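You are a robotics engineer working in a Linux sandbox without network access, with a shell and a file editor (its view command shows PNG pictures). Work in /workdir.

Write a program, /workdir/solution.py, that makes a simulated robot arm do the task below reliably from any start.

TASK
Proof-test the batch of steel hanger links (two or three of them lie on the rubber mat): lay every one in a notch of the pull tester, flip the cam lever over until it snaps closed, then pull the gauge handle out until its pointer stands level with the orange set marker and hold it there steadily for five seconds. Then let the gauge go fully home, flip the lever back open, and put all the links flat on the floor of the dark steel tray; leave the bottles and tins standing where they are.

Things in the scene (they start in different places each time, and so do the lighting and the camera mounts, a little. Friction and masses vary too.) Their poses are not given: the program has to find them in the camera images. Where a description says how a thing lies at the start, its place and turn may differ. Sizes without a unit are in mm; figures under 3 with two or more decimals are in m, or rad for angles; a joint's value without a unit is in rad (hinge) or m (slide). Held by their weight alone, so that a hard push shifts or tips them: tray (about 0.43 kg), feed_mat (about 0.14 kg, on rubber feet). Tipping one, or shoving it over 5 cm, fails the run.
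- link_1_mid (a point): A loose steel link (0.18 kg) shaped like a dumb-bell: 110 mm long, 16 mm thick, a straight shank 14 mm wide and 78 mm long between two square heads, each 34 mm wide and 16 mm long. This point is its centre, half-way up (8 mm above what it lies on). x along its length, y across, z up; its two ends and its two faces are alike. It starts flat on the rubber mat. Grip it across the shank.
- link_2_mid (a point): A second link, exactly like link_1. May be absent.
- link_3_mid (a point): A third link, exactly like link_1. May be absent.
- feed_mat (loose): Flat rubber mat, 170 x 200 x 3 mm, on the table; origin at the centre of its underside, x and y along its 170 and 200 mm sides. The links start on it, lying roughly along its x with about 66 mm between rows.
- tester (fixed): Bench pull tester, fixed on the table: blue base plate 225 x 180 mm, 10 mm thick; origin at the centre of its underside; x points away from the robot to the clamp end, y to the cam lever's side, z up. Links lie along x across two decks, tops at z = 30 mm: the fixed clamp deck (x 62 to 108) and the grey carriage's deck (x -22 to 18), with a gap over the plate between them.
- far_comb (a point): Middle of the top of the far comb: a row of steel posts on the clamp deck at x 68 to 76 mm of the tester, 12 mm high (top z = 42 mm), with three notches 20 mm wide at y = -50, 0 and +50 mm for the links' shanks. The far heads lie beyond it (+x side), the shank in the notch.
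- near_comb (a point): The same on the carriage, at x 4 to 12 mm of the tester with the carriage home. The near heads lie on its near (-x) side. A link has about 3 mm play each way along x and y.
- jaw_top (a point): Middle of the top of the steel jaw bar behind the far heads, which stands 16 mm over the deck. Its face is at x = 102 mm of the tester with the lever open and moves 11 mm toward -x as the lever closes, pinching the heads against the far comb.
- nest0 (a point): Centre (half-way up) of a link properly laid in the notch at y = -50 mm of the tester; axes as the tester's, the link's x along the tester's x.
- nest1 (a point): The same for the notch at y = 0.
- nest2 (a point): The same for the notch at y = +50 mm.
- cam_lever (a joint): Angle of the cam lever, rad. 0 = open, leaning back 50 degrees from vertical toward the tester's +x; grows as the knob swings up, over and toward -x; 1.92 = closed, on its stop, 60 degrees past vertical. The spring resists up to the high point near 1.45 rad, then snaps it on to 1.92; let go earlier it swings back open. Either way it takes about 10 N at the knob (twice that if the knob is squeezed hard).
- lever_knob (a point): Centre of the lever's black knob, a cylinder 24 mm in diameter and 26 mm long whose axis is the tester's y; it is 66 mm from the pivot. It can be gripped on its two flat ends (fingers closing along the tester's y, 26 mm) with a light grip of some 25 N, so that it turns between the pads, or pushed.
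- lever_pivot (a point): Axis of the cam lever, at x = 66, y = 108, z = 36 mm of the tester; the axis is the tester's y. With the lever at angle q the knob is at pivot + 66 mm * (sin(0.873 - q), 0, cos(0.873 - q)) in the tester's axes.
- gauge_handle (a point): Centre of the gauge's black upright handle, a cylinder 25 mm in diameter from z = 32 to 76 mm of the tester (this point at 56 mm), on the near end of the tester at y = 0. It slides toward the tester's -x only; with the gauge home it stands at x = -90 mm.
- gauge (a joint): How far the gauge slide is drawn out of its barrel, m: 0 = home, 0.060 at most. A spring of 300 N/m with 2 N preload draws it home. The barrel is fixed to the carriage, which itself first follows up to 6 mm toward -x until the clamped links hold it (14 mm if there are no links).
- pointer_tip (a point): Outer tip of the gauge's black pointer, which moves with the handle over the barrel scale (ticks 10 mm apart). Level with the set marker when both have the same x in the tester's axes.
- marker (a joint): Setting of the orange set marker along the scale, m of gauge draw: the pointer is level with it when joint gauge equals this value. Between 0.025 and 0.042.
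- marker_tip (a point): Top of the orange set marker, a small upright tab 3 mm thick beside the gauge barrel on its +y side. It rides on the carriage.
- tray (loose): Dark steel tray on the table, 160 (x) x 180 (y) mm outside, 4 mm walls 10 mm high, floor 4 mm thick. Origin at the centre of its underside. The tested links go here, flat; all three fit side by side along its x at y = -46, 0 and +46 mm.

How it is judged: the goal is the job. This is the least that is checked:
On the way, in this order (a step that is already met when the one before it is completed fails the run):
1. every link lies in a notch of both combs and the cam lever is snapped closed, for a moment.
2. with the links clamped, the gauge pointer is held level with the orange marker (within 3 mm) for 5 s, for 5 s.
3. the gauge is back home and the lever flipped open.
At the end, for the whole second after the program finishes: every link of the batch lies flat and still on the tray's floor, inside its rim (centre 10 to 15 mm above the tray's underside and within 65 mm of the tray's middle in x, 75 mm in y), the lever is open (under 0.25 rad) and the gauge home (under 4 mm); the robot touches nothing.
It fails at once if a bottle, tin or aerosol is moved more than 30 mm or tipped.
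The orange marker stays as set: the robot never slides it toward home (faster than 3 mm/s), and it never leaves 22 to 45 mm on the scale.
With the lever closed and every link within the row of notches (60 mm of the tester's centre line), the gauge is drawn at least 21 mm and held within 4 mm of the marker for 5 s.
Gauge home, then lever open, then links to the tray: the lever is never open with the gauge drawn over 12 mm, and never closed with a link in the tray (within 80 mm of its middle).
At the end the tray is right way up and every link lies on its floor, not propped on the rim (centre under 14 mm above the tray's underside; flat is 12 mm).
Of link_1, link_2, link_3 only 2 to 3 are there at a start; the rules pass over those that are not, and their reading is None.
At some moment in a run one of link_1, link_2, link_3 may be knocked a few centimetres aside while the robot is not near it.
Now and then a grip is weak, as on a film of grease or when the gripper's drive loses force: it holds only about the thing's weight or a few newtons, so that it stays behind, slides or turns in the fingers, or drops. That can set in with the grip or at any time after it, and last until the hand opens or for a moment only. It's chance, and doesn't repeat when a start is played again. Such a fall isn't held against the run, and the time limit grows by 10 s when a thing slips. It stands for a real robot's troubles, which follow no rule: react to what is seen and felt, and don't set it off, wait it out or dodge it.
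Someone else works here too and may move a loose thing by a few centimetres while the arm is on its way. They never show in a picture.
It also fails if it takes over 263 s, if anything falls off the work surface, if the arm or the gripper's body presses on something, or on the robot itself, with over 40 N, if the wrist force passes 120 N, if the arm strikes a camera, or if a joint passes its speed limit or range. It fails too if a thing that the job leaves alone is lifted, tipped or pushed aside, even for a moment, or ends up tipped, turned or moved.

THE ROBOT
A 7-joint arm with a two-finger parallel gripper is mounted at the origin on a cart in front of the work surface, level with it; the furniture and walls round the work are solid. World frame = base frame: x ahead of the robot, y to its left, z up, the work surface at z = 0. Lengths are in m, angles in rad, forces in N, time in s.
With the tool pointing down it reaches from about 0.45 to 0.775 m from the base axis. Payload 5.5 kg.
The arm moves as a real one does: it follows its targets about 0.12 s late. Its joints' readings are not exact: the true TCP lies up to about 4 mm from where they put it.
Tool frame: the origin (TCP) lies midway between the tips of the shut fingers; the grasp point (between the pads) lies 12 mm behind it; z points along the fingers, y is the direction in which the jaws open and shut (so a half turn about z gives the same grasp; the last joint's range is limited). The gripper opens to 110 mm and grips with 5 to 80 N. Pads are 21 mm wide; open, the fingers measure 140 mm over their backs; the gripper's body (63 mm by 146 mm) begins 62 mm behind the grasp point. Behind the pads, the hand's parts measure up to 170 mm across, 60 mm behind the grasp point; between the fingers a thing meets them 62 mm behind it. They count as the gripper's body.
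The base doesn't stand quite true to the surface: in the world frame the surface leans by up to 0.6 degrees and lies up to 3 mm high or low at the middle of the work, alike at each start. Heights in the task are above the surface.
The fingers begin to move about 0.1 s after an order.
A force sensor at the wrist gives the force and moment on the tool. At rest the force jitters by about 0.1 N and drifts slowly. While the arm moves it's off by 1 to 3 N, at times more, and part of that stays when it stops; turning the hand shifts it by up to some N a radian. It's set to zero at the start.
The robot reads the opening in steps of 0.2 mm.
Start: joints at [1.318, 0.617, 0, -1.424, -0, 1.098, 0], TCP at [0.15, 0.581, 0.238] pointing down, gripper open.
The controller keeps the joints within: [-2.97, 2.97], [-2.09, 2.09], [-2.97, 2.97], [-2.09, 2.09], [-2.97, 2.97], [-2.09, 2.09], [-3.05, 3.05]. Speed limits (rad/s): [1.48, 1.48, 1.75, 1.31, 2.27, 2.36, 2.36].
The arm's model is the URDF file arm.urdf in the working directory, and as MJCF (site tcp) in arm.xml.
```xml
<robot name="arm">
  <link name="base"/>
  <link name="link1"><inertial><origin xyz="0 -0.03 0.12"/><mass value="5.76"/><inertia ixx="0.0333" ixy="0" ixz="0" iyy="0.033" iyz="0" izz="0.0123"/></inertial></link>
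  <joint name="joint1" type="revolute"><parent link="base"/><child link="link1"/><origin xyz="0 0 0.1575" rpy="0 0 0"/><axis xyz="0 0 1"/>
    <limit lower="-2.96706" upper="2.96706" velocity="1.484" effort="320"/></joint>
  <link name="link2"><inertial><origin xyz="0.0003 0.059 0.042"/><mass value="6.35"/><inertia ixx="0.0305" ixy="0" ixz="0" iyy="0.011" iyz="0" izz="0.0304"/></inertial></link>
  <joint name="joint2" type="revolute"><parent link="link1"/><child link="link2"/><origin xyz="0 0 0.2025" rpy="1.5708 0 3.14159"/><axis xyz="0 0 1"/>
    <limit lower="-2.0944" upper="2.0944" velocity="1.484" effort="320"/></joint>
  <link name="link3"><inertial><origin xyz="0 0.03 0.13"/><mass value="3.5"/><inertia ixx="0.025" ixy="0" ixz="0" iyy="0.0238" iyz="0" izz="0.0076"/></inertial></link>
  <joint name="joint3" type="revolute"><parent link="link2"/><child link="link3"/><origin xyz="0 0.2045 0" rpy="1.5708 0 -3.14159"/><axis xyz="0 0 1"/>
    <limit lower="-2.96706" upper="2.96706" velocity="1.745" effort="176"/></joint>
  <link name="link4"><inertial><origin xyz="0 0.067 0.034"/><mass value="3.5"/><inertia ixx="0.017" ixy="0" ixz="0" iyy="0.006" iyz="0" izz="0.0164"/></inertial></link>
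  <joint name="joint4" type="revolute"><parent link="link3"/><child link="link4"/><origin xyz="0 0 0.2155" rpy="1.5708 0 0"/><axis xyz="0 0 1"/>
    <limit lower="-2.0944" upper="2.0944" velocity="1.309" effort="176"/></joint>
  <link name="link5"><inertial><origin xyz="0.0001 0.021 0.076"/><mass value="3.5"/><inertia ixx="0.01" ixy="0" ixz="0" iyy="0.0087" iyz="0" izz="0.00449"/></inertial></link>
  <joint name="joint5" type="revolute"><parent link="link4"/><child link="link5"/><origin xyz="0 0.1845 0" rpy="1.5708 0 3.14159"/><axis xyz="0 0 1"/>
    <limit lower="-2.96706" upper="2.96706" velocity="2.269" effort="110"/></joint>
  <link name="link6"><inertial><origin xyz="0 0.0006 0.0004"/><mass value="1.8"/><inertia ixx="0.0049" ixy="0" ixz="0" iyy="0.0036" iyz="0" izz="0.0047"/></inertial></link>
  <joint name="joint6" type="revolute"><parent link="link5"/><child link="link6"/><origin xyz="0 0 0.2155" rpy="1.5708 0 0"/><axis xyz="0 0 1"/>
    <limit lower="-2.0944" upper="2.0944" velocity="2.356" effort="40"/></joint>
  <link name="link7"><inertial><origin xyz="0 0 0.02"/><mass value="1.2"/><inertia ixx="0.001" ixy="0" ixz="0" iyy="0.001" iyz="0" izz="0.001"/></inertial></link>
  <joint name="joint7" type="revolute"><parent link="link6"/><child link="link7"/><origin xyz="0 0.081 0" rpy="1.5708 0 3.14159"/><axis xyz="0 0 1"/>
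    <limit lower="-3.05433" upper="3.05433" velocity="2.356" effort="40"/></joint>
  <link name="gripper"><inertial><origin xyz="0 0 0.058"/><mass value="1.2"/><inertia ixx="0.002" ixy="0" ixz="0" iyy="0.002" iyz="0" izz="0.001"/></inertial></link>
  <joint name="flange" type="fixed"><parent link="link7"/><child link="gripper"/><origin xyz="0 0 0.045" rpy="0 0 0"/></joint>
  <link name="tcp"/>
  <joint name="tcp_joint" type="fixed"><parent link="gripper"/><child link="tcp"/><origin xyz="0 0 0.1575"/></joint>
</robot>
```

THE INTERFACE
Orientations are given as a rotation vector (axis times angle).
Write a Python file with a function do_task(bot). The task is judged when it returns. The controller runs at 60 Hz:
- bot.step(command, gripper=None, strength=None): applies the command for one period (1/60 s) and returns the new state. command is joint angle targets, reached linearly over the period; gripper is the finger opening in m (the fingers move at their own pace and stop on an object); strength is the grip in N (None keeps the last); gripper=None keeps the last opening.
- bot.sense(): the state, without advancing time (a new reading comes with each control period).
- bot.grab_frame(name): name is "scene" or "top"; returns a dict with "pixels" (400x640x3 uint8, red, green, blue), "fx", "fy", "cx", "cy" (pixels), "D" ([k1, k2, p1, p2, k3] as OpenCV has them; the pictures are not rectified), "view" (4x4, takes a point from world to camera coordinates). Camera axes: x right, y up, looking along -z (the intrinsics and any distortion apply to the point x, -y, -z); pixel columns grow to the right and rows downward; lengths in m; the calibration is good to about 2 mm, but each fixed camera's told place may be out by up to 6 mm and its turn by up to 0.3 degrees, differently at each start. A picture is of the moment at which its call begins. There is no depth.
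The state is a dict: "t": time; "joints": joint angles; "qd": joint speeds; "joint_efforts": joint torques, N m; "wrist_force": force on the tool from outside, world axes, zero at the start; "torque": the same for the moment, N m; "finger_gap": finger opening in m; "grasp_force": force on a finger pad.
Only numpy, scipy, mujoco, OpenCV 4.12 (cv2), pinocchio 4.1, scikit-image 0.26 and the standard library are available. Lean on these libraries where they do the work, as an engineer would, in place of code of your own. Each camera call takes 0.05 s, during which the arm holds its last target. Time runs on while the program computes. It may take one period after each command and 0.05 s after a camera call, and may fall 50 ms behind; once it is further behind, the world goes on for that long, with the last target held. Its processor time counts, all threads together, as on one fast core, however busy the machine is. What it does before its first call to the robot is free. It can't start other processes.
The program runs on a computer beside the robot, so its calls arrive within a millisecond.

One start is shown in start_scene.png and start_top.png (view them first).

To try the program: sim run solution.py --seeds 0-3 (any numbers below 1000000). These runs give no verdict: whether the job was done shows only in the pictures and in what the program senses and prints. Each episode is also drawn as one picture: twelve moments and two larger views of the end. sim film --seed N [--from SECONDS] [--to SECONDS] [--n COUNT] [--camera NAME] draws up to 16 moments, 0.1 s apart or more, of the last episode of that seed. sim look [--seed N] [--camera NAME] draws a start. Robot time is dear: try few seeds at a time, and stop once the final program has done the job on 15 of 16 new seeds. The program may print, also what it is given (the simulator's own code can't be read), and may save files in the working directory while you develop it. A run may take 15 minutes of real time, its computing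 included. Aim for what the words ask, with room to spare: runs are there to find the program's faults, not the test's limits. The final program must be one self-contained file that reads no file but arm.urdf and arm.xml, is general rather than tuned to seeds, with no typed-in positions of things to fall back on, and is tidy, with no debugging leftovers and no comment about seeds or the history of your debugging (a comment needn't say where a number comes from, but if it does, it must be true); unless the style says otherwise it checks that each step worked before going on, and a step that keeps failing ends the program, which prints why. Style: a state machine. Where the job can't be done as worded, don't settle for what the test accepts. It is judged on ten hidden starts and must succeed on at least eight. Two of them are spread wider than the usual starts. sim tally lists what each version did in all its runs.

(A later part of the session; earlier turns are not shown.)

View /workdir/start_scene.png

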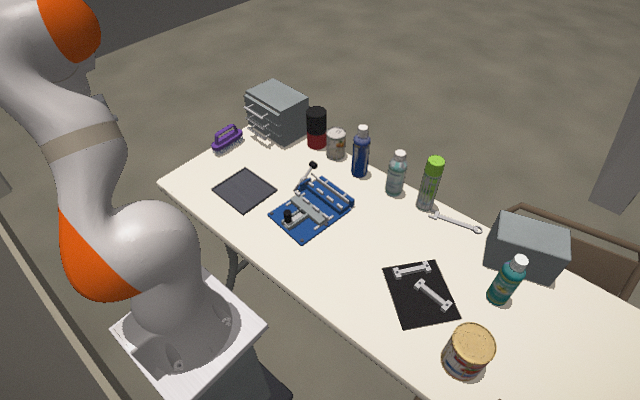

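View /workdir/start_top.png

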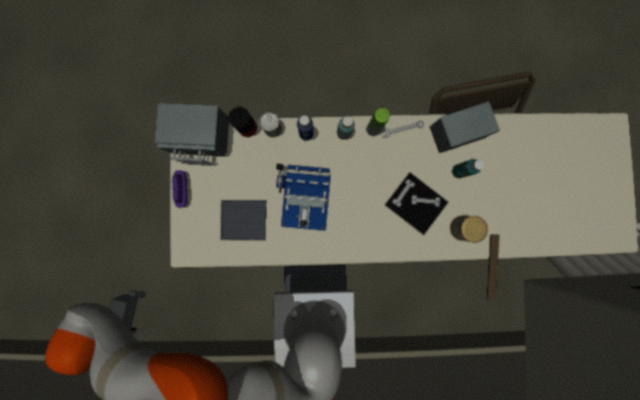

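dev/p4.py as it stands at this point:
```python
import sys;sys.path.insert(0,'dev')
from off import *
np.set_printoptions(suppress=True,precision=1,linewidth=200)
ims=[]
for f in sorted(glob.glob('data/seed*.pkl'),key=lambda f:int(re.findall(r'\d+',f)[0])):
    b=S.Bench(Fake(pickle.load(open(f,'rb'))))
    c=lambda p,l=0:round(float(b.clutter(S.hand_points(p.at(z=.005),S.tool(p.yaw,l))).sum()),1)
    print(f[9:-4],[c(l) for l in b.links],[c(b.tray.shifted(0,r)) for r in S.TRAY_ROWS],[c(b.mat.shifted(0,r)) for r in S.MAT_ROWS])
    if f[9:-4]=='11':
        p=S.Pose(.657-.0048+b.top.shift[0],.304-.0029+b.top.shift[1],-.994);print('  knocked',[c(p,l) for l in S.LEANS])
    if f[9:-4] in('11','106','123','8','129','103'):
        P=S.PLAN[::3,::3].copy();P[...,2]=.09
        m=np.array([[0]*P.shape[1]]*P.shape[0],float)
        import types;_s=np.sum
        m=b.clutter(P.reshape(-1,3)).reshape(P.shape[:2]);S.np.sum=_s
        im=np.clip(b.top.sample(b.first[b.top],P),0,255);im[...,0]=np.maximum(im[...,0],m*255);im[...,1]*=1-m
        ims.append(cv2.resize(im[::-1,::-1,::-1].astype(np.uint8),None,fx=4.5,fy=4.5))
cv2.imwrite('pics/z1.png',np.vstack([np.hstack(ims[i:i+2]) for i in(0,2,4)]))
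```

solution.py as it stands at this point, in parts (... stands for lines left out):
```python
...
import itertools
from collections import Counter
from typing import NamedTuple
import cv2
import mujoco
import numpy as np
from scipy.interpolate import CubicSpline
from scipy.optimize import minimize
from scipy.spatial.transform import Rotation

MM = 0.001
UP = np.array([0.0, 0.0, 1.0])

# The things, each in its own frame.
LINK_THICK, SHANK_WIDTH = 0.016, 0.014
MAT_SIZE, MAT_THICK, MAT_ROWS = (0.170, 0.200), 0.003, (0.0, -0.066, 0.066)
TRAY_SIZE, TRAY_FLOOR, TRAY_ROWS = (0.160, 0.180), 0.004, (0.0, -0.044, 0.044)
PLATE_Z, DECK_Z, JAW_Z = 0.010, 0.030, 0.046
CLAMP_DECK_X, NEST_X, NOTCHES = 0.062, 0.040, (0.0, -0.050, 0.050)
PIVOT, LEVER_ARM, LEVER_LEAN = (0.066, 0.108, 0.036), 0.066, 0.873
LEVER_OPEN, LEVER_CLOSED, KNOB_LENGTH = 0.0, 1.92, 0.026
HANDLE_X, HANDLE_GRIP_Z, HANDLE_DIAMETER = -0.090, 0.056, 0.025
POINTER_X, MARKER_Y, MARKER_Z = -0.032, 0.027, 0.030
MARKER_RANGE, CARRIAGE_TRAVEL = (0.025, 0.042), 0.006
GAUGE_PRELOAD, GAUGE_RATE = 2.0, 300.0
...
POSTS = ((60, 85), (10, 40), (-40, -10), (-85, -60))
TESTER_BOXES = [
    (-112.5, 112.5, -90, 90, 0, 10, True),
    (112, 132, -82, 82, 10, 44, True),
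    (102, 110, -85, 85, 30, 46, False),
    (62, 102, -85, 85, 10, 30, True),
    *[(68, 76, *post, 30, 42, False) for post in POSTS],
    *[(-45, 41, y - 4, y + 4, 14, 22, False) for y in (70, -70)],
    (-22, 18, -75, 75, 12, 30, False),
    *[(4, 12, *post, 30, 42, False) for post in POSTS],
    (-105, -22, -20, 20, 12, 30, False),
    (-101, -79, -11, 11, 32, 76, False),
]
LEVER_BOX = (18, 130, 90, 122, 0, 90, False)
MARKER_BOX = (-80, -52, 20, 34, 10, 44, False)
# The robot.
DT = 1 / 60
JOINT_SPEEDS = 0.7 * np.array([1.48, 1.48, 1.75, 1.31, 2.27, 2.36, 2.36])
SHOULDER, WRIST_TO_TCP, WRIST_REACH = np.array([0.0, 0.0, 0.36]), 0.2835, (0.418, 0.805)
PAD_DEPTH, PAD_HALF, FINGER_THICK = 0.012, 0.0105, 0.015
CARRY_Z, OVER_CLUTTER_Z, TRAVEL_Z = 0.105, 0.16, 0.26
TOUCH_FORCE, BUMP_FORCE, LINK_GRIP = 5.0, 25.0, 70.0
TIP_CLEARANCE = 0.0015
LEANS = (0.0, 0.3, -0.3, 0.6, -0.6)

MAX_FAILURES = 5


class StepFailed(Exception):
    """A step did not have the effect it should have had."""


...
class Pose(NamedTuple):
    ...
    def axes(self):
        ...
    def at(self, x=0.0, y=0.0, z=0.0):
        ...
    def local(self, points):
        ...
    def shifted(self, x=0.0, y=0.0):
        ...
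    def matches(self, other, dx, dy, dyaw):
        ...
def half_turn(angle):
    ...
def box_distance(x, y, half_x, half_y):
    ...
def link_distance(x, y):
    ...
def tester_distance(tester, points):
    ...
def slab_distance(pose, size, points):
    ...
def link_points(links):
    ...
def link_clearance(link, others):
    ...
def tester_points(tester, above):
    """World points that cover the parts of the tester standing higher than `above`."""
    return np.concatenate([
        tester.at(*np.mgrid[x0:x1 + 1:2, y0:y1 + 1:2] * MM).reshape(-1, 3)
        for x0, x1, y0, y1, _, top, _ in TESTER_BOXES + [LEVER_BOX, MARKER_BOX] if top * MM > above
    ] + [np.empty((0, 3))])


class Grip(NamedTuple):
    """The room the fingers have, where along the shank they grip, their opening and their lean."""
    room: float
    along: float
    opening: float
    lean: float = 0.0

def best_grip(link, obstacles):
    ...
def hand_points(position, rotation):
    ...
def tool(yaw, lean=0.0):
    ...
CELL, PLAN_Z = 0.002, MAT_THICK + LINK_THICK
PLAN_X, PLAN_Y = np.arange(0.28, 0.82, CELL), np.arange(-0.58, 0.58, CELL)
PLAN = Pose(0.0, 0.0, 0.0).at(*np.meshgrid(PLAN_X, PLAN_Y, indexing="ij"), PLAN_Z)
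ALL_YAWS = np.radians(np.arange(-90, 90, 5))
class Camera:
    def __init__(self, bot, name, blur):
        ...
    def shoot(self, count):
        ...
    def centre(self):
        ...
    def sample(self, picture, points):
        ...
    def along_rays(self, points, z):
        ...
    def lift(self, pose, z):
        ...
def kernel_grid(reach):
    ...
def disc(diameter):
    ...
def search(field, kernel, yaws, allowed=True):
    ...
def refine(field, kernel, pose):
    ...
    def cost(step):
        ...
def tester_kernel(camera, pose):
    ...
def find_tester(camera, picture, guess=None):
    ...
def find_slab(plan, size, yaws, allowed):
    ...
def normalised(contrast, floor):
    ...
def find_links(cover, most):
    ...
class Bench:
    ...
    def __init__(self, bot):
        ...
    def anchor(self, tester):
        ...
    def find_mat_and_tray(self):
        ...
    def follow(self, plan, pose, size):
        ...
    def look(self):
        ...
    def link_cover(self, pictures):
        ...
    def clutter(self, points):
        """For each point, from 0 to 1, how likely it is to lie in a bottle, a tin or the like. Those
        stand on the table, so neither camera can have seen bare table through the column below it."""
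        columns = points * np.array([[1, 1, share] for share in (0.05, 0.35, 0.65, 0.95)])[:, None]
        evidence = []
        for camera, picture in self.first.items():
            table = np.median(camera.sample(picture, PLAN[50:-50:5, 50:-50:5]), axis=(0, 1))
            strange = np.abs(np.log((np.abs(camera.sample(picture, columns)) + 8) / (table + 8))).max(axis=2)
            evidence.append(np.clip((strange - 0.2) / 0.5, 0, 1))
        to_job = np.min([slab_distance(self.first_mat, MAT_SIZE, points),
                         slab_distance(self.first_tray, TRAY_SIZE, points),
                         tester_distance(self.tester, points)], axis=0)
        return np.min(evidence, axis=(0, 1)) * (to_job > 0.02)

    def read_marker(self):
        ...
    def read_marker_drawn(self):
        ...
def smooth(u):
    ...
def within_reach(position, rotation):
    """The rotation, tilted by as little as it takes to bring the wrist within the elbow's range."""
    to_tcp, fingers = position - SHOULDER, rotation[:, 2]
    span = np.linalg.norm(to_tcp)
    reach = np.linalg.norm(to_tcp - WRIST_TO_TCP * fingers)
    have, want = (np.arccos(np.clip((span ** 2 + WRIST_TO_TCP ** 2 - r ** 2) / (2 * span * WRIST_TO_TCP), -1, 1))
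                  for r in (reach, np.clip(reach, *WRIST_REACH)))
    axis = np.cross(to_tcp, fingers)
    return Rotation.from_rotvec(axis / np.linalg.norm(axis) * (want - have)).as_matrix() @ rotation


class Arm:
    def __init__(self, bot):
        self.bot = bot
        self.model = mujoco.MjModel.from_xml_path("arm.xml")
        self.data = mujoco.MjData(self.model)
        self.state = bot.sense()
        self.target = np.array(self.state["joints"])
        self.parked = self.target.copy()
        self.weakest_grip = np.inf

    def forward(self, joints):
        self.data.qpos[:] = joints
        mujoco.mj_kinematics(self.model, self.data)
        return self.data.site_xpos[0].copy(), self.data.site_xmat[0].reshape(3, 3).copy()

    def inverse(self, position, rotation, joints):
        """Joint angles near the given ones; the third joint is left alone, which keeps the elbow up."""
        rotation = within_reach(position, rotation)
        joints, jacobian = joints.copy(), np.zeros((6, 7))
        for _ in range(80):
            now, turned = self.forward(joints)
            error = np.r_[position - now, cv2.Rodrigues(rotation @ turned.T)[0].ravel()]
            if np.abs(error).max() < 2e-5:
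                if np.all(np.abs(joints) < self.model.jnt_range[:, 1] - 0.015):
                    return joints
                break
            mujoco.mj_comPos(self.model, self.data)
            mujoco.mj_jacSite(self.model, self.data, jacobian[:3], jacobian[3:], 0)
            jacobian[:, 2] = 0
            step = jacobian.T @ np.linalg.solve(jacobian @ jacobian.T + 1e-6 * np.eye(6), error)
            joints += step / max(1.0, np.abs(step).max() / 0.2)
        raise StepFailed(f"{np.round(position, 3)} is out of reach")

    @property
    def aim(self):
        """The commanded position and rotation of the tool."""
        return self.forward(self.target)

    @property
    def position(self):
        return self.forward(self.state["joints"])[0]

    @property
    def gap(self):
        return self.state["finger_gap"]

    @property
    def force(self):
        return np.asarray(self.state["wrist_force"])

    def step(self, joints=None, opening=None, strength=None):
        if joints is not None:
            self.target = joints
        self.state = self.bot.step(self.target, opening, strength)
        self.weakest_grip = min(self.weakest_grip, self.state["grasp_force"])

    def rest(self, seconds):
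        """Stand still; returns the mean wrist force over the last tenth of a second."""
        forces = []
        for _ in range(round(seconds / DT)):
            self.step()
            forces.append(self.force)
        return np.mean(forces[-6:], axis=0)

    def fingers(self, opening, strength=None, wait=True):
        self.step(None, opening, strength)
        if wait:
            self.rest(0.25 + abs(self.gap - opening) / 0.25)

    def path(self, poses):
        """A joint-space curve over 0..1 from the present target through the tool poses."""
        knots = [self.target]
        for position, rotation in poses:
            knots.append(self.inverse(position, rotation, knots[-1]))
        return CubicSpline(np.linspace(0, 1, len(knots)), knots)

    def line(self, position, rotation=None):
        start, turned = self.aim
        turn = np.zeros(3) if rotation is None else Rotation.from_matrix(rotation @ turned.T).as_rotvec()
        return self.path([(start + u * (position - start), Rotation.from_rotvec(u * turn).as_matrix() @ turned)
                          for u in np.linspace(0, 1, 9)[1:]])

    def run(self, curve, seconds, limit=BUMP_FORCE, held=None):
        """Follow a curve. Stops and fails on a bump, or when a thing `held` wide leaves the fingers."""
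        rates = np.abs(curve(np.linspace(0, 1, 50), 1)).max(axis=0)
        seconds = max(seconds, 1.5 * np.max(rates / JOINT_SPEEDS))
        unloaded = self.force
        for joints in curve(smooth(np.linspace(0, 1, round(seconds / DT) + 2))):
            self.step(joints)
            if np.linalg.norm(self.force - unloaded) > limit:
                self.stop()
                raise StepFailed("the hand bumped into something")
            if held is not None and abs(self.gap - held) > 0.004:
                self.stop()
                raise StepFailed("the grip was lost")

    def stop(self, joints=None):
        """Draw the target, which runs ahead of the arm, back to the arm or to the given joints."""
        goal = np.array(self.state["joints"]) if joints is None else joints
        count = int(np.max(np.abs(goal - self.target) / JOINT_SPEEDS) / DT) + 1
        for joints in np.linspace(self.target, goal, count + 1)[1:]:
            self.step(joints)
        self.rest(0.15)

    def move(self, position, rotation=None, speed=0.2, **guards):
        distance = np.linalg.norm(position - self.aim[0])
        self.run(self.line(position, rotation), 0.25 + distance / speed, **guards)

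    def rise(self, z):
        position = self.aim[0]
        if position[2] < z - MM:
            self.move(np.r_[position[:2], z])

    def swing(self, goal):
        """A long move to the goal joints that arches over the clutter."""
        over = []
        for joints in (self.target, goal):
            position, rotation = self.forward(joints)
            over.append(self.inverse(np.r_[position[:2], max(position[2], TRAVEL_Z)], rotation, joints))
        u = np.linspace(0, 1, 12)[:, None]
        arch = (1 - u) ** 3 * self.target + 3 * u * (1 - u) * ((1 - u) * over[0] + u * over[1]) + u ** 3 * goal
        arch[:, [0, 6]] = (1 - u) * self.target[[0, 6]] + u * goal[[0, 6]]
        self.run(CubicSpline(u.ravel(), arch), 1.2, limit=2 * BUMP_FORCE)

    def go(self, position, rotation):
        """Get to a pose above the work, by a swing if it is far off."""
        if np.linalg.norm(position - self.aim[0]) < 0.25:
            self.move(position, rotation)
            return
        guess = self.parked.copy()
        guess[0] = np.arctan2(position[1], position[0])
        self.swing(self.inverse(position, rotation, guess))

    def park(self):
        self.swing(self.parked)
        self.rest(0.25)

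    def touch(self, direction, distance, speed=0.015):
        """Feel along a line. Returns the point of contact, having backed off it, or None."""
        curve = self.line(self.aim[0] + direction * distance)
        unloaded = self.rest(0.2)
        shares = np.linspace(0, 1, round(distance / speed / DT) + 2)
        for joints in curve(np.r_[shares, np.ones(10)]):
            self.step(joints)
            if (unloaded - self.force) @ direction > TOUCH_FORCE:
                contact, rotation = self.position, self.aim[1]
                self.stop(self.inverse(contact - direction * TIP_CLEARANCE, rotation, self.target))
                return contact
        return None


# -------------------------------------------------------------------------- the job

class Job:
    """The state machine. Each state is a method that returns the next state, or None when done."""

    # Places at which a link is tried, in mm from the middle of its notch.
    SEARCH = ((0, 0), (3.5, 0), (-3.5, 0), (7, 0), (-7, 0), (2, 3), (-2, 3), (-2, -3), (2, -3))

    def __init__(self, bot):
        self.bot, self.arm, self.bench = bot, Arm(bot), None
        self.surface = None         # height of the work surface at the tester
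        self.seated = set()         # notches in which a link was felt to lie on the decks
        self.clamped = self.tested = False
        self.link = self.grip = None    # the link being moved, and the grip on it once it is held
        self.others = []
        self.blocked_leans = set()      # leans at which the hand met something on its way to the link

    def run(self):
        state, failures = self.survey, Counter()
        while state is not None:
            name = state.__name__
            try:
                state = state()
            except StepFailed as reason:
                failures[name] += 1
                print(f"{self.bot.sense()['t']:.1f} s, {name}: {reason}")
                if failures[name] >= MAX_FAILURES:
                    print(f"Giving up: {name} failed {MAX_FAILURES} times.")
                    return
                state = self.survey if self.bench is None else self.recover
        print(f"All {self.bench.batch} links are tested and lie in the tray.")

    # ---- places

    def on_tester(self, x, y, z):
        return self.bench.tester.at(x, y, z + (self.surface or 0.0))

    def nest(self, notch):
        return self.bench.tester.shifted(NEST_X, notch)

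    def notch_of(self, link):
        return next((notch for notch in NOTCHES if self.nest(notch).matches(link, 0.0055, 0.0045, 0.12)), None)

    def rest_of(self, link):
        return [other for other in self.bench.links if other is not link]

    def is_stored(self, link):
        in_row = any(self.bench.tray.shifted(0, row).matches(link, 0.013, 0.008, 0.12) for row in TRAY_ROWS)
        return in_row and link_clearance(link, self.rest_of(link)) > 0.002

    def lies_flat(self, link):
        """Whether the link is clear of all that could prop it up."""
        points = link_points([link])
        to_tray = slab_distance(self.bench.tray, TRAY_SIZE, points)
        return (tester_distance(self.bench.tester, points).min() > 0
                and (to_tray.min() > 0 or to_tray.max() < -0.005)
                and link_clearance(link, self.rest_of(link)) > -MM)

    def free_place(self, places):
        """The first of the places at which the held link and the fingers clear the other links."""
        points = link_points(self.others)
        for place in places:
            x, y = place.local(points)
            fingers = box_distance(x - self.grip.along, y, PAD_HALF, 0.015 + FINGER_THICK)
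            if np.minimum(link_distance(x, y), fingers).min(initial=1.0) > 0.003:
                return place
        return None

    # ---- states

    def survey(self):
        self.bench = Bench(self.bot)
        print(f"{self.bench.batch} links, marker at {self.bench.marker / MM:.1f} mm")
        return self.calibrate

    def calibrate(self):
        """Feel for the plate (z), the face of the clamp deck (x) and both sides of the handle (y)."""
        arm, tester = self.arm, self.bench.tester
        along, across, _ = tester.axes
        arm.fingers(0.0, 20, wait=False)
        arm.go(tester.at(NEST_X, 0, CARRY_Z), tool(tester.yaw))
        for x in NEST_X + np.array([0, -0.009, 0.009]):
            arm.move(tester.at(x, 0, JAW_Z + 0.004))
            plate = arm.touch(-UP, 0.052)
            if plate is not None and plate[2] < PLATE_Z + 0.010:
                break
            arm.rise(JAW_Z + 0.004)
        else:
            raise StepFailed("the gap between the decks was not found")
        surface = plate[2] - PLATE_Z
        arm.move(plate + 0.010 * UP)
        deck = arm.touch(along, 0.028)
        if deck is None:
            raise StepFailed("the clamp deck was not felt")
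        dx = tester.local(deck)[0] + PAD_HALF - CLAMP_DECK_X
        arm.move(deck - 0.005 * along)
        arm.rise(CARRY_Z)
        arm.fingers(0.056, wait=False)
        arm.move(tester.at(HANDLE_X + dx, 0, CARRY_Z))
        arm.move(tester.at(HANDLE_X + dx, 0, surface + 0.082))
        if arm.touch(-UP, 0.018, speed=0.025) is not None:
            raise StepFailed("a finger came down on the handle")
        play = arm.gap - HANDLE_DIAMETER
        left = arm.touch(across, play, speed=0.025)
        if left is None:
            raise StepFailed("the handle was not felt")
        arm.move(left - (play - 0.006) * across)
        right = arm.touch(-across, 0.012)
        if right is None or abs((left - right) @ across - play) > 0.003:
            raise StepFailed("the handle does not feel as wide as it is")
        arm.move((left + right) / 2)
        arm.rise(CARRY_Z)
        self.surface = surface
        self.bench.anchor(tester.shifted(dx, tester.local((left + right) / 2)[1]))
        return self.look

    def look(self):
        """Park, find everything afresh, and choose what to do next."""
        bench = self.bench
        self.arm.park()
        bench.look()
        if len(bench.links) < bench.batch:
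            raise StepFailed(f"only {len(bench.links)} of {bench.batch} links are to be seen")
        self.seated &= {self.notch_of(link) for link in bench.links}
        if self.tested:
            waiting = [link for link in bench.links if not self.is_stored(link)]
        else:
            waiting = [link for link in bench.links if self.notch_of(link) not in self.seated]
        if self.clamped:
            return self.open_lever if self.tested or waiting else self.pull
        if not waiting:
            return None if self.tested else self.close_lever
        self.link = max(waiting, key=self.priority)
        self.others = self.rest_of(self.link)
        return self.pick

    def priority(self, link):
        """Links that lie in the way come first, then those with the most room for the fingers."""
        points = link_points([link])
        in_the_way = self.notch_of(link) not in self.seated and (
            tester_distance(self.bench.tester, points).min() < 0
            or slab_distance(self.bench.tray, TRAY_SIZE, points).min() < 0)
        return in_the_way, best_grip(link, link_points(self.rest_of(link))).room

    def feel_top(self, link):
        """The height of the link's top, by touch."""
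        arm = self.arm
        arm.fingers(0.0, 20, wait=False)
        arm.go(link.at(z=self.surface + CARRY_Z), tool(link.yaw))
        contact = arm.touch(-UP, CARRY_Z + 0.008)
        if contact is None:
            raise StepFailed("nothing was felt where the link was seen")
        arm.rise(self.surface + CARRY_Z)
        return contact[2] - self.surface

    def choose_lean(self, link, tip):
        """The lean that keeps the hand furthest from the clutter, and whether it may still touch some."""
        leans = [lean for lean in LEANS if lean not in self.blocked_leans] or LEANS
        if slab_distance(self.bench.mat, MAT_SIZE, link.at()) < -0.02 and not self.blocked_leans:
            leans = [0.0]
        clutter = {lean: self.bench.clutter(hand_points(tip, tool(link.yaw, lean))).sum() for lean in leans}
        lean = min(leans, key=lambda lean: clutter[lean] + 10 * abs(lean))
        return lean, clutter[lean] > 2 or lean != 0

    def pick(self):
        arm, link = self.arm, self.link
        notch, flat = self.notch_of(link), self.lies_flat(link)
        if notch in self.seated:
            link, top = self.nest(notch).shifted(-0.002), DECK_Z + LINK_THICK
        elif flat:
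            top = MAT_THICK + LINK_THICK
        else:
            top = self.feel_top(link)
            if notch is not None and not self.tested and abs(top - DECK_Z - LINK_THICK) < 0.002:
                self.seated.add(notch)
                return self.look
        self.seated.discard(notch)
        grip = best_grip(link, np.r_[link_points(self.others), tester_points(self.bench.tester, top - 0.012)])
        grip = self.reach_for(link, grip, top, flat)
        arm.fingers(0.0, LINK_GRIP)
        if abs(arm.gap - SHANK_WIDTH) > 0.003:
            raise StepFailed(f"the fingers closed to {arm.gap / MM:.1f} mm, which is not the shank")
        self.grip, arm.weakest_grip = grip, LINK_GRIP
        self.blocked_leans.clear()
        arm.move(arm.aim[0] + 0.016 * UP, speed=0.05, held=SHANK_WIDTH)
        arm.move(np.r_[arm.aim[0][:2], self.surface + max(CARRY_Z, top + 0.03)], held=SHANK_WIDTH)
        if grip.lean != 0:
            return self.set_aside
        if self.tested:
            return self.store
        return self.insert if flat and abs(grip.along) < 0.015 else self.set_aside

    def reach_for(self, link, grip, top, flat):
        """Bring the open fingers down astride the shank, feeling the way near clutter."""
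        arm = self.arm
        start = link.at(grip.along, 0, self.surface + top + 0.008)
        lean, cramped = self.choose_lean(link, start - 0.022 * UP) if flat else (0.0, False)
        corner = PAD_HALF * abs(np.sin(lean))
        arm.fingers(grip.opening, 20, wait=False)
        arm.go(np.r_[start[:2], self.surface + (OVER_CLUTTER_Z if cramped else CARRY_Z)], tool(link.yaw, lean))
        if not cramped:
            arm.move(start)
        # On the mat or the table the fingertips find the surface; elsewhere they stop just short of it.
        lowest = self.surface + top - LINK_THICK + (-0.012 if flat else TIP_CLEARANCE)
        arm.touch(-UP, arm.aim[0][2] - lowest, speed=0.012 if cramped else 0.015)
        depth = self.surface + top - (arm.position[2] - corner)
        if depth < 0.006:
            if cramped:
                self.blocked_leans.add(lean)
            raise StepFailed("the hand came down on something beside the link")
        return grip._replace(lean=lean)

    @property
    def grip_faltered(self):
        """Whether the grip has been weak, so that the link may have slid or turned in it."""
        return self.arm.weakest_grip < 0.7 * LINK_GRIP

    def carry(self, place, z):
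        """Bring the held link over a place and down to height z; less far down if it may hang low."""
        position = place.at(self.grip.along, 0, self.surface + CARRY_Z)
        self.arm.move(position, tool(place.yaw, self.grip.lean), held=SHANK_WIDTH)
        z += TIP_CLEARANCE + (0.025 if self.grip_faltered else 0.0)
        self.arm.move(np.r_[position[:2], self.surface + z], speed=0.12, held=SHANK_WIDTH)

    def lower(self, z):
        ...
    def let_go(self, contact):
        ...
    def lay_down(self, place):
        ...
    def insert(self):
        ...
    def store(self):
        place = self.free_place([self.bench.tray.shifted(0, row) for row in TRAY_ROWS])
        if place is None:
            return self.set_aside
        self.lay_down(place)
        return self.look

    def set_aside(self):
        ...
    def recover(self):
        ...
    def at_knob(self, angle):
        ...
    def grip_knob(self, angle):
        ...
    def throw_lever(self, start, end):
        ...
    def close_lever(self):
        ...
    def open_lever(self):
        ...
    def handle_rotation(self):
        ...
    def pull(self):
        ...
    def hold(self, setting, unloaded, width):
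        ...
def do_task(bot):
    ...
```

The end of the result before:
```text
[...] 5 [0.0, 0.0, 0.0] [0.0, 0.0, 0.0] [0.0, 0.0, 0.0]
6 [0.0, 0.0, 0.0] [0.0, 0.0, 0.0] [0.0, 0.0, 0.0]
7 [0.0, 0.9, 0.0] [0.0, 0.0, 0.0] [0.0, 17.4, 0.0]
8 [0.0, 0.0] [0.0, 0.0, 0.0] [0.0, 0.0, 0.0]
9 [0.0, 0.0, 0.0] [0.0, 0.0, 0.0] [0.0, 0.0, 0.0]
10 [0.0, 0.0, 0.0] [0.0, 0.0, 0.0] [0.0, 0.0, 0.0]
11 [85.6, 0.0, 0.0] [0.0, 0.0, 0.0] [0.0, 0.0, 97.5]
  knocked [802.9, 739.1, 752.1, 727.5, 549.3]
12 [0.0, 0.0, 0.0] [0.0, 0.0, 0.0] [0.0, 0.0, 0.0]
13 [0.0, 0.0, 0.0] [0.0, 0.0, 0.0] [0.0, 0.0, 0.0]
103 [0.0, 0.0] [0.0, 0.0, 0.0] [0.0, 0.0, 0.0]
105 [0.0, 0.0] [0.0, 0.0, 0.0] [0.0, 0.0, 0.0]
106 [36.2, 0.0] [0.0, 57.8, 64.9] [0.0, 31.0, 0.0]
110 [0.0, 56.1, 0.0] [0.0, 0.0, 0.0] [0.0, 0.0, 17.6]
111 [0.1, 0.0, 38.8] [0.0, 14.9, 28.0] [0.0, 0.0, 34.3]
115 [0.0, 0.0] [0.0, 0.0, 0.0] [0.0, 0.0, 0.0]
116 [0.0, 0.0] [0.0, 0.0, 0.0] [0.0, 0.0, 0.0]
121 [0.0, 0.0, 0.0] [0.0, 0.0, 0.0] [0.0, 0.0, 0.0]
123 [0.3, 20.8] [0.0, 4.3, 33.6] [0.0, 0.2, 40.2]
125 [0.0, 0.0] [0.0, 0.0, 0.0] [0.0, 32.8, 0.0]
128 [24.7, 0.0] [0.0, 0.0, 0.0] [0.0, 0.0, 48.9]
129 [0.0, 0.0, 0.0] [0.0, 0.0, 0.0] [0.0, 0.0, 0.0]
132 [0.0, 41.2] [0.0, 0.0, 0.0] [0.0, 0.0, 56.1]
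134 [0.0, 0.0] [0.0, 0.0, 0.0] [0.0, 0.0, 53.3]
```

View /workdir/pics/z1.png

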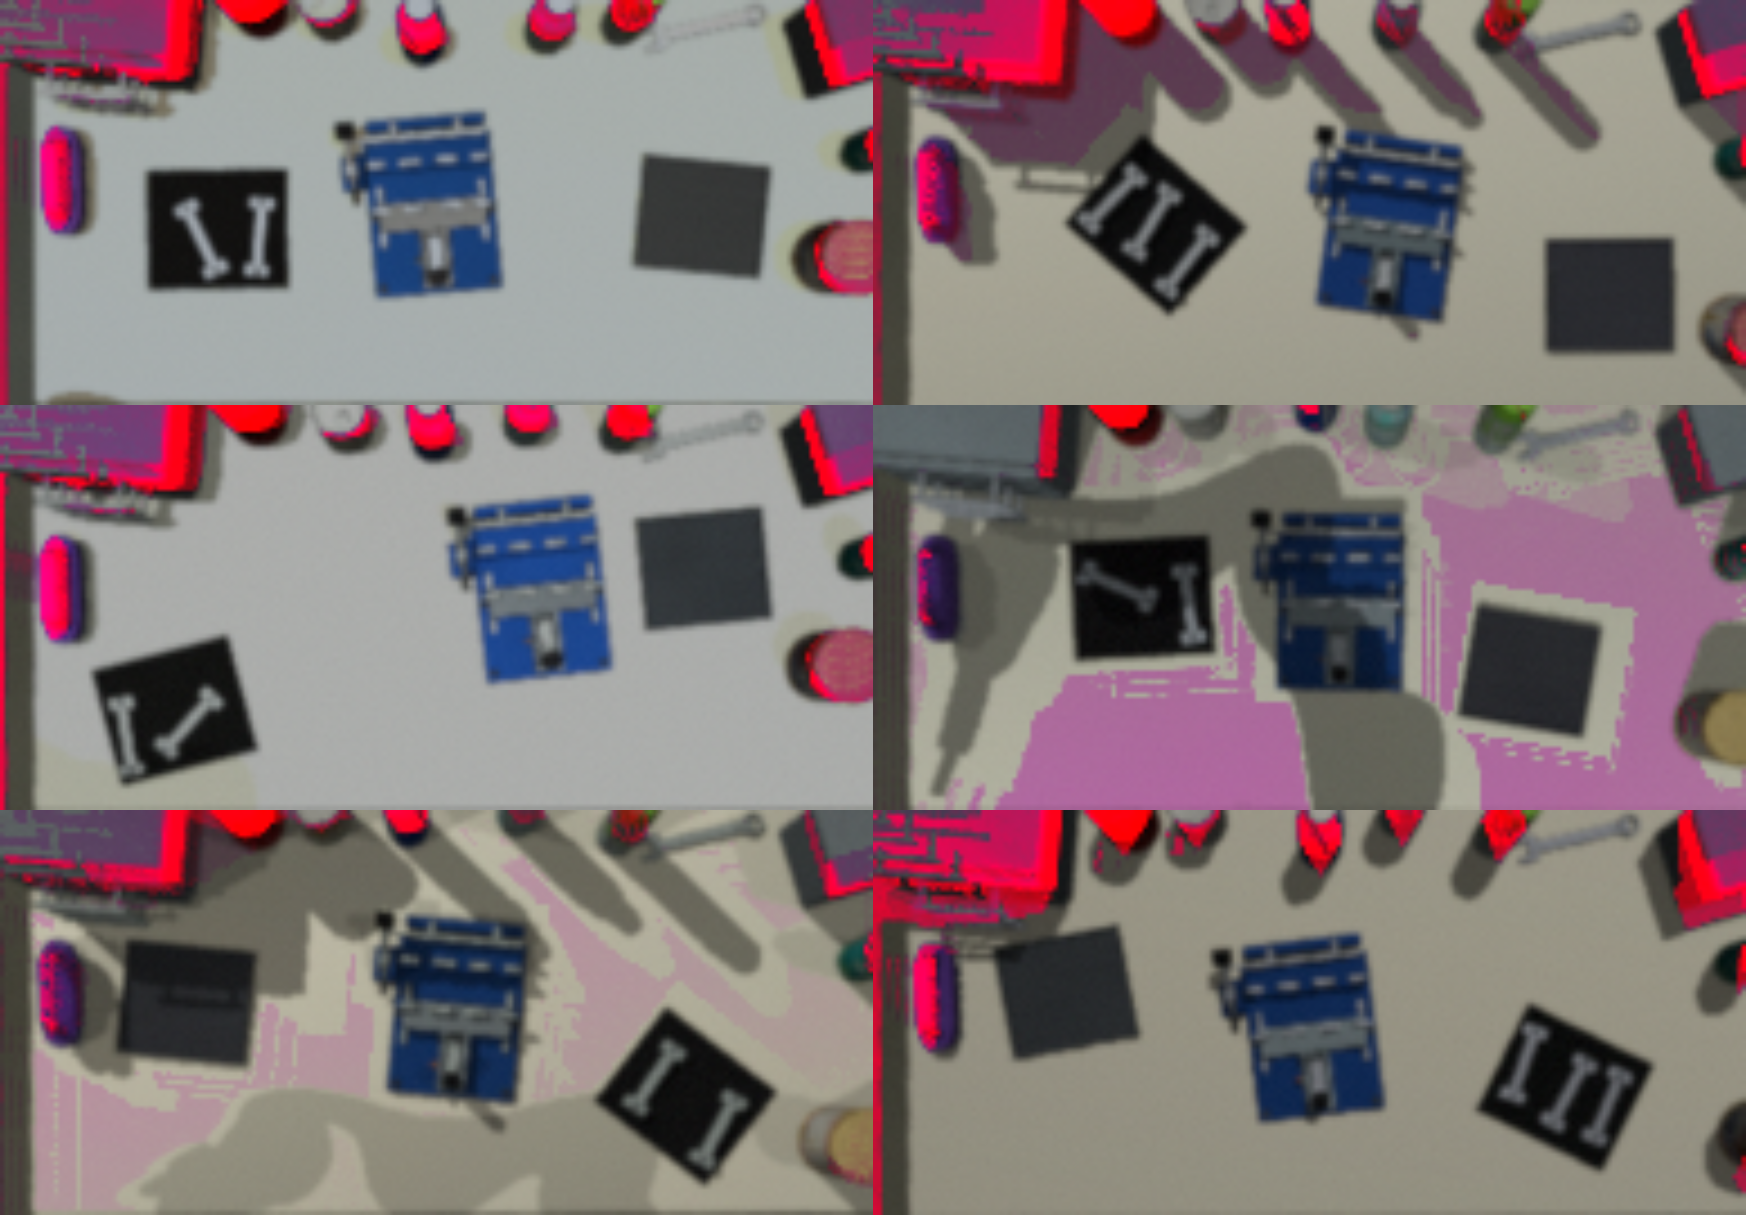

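```bash
cd /workdir; python - <<'E'
s=open('solution.py').read()
def rep(a,b,n=1):
    global s
    assert s.count(a)==n,(s.count(a),a)
    s=s.replace(a,b)
def between(a,b,new):
    global s
    i=s.index(a);j=s.index(b,i);s=s[:i]+new+s[j:]
between("        evidence = []\n","        to_job =",'''        evidence = []
        for camera, picture in self.first.items():
            table = np.percentile(camera.sample(picture, PLAN[50:-50:5, 50:-50:5]), 85, axis=(0, 1))
            darkness = np.log((table + 8) / (np.abs(camera.sample(picture, columns)) + 8))
            other_hue = (np.ptp(darkness, axis=2) - 0.11) / 0.08
            deeper_than_shade = (darkness.mean(axis=2) - 0.85) / 0.25
            evidence.append(np.clip(np.maximum(other_hue, deeper_than_shade), 0, 1).mean(axis=0))
''')
rep("return np.min(evidence, axis=(0, 1)) * (to_job > 0.02)","return np.clip(2.5 * np.mean(evidence, axis=0) - 1.25, 0, 1) * (to_job > 0.02)")
rep("stand on the table, so neither camera can have seen bare table through the column below it.","stand on the table, so neither camera saw much bare table through the column below it.")
rep("LEANS = (0.0, 0.3, -0.3, 0.6, -0.6)\n","")
rep('''"""The room the fingers have, where along the shank they grip, their opening and their lean."""''','''"""The room the fingers have, where along the shank they grip, and how wide they open."""''')
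rep("    lean: float = 0.0\n","")
rep("0.004, (0.0, -0.044, 0.044)","0.004, (0.048, 0.004, -0.040)")
rep("        self.blocked_leans = set()      # leans at which the hand met something on its way to the link\n","        self.obstructed = False         # the hand met something on its last way down to a link\n")
rep('''    def is_stored(self, link):
        in_row = any(self.bench.tray.shifted(0, row).matches(link, 0.013, 0.008, 0.12) for row in TRAY_ROWS)
''','''    def tray_rows(self):
        """The links' places in the tray, filled from the tester's side, away from the clutter."""
        side = np.sign(self.bench.tray.local(self.bench.tester.at())[1])
        return [self.bench.tray.shifted(0, side * row) for row in TRAY_ROWS]

    def crowding(self, place):
        """How much clutter seems to be where the hand would be, with its fingers down at this place."""
        return self.bench.clutter(hand_points(place.at(z=self.surface + 0.005), tool(place.yaw))).sum()

    def is_stored(self, link):
        in_row = any(row.matches(link, 0.013, 0.008, 0.1) for row in self.tray_rows())
''')
rep("self.free_place([self.bench.tray.shifted(0, row) for row in TRAY_ROWS])","self.free_place(self.tray_rows())")
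rep("        self.others = self.rest_of(self.link)\n        return self.pick\n","        self.others = self.rest_of(self.link)\n        return self.drag if self.escape(self.link) else self.pick\n")
between("    def choose_lean(","    def pick(self):",'''    def escape(self, link):
        """How far the link has to be moved sideways for the hand to have room; zero if it has."""
        if not self.lies_flat(link):
            return 0.0
        if self.obstructed:
            return np.copysign(0.025, link.local(self.bench.mat.at())[1])
        return min((0.0, 0.012, -0.012, 0.024, -0.024, 0.036, -0.036),
                   key=lambda shift: self.crowding(link.shifted(0, shift)) + 1000 * abs(shift))

    def drag(self):
        """Hook the shank and draw the link away from clutter, to which the hand turns its thin side."""
        arm, link, shift = self.arm, self.link, self.escape(self.link)
        side = np.sign(shift)
        self.obstructed = False
        arm.fingers(0.0, 20, wait=False)
        behind = SHANK_WIDTH / 2 + PAD_HALF
        arm.go(link.at(0, -side * (behind + 0.006), self.surface + OVER_CLUTTER_Z),
               tool(link.yaw + side * np.pi / 2, 0.3))
        contact = arm.touch(-UP, OVER_CLUTTER_Z + 0.008, speed=CREEP)
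        if contact is None or contact[2] > self.surface + 0.014:
            raise StepFailed("the fingers found no way down behind the link")
        arm.move(link.at(0, shift - side * behind, contact[2] + 0.005), speed=0.03, limit=12)
        arm.move(arm.aim[0] - 0.003 * side * link.axes[1])
        arm.rise(self.surface + OVER_CLUTTER_Z)
        return self.look

''')
rep("        grip = self.reach_for(link, grip, top, flat)\n","        self.reach_for(link.shifted(grip.along), grip.opening, top, flat)\n")
rep("        self.blocked_leans.clear()\n","")
rep("        if grip.lean != 0:\n            return self.set_aside\n","")
between("    def reach_for(","    @property\n    def grip_faltered",'''    def reach_for(self, place, opening, top, flat):
        """Bring the open fingers down astride the shank, feeling all the way where clutter may be near."""
        arm, bench = self.arm, self.bench
        astray = min(slab_distance(bench.mat, MAT_SIZE, place.at()), slab_distance(bench.tray, TRAY_SIZE, place.at())) > 0
        cramped = flat and (astray or self.crowding(place) > CROWDED)
        arm.fingers(opening, 20, wait=False)
        arm.go(place.at(z=self.surface + (OVER_CLUTTER_Z if cramped else CARRY_Z)), tool(place.yaw))
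        if not cramped:
            arm.move(place.at(z=self.surface + top + 0.008))
        # On the mat or the table the fingertips find the surface; elsewhere they stop just short of it.
        lowest = self.surface + top - LINK_THICK + (-0.012 if flat else TIP_CLEARANCE)
        arm.touch(-UP, arm.aim[0][2] - lowest, speed=CREEP if cramped else FEEL)
        depth = self.surface + top - arm.position[2]
        if depth < 0.006:
            self.obstructed = cramped and depth < -0.008
            raise StepFailed("the hand came down on something beside the link")

''')
rep("tool(place.yaw, self.grip.lean)","tool(place.yaw)")
rep("less far down if it may hang low.","less far if it may hang low or clutter is near.")
rep('''        self.arm.move(np.r_[position[:2], self.surface + z], speed=0.12, held=SHANK_WIDTH)
''','''        if self.crowding(place) <= CROWDED:
            self.arm.move(np.r_[position[:2], self.surface + z], speed=0.12, held=SHANK_WIDTH)
''')
rep("distance, speed=0.015)","distance, speed=FEEL)")
rep("TIP_CLEARANCE = 0.0015\n","TIP_CLEARANCE = 0.0015\nFEEL, CREEP = 0.015, 0.012      # speeds at which the fingers, and the hand, may meet something\nCROWDED = 8                     # number of the hand's points in clutter that calls for care\n")
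open('solution.py','w').write(s)
s=open('dev/p4.py').read()
s=s.replace("[c(p,l) for l in S.LEANS]","[c(p.shifted(0,l)) for l in (0,-.012,-.024,-.036,.012)]")
open('dev/p4.py','w').write(s)
E
python dev/p4.py
```

View /workdir/pics/z1.png

```text
0 [0.0, 0.0] [0.0, 0.0, 0.0] [0.0, 0.0, 0.0]
1 [0.0, 0.0, 0.0] [0.0, 0.0, 0.0] [0.0, 0.0, 0.0]
2 [0.0, 0.0, 0.0] [0.0, 0.0, 0.0] [0.0, 0.0, 0.0]
3 [4.1, 0.0, 0.0] [0.0, 0.0, 0.0] [0.0, 5.2, 0.0]
4 [0.0, 0.0] [0.0, 0.0, 0.0] [0.0, 0.0, 0.0]
5 [0.0, 0.0, 0.0] [0.0, 0.0, 0.0] [0.0, 0.7, 0.0]
6 [0.0, 0.0, 0.0] [0.0, 0.0, 0.0] [0.0, 0.0, 0.0]
7 [0.0, 2.0, 0.0] [0.0, 0.0, 0.0] [0.0, 38.6, 0.0]
8 [0.0, 0.0] [0.0, 0.0, 0.0] [0.0, 0.0, 0.0]
9 [0.0, 0.0, 0.0] [0.0, 0.0, 0.0] [0.0, 0.0, 0.0]
10 [0.0, 0.0, 0.0] [0.0, 0.0, 0.0] [0.0, 0.0, 0.0]
11 [0.0, 0.0, 0.0] [0.0, 0.0, 0.0] [0.0, 0.0, 0.0]
  knocked [78.4, 24.5, 1.9, 0.0, 171.2]
12 [0.0, 0.0, 0.0] [0.0, 0.0, 0.0] [0.0, 0.0, 0.0]
13 [0.0, 0.0, 0.0] [0.0, 0.0, 0.0] [0.0, 0.0, 0.0]
103 [0.0, 0.0] [0.0, 0.0, 0.0] [0.0, 0.0, 0.0]
105 [0.0, 0.0] [0.0, 0.0, 0.0] [0.0, 0.0, 0.0]
106 [0.0, 0.0] [0.0, 0.0, 0.0] [0.0, 0.0, 0.0]
110 [0.0, 1.5, 0.0] [0.0, 0.0, 0.0] [0.0, 0.0, 0.0]
111 [0.0, 0.0, 0.0] [0.0, 0.0, 0.0] [0.0, 0.0, 0.0]
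115 [0.0, 0.0] [0.0, 0.0, 0.0] [0.0, 0.0, 0.0]
116 [0.0, 0.0] [0.0, 0.0, 0.0] [0.0, 0.0, 0.0]
121 [0.0, 0.0, 0.0] [0.0, 0.0, 0.0] [0.0, 0.0, 0.0]
123 [0.0, 0.0] [18.8, 0.0, 0.0] [0.0, 0.0, 0.0]
125 [0.0, 0.0] [0.0, 0.0, 0.0] [0.0, 28.3, 0.0]
128 [0.0, 0.0] [0.0, 0.0, 0.0] [0.0, 0.0, 0.0]
129 [0.0, 0.0, 0.0] [5.6, 0.0, 0.0] [0.0, 0.0, 0.0]
132 [0.0, 0.0] [0.0, 0.0, 0.0] [0.0, 0.0, 0.0]
134 [0.0, 0.0] [0.0, 0.0, 0.0] [0.0, 0.0, 0.0]
```

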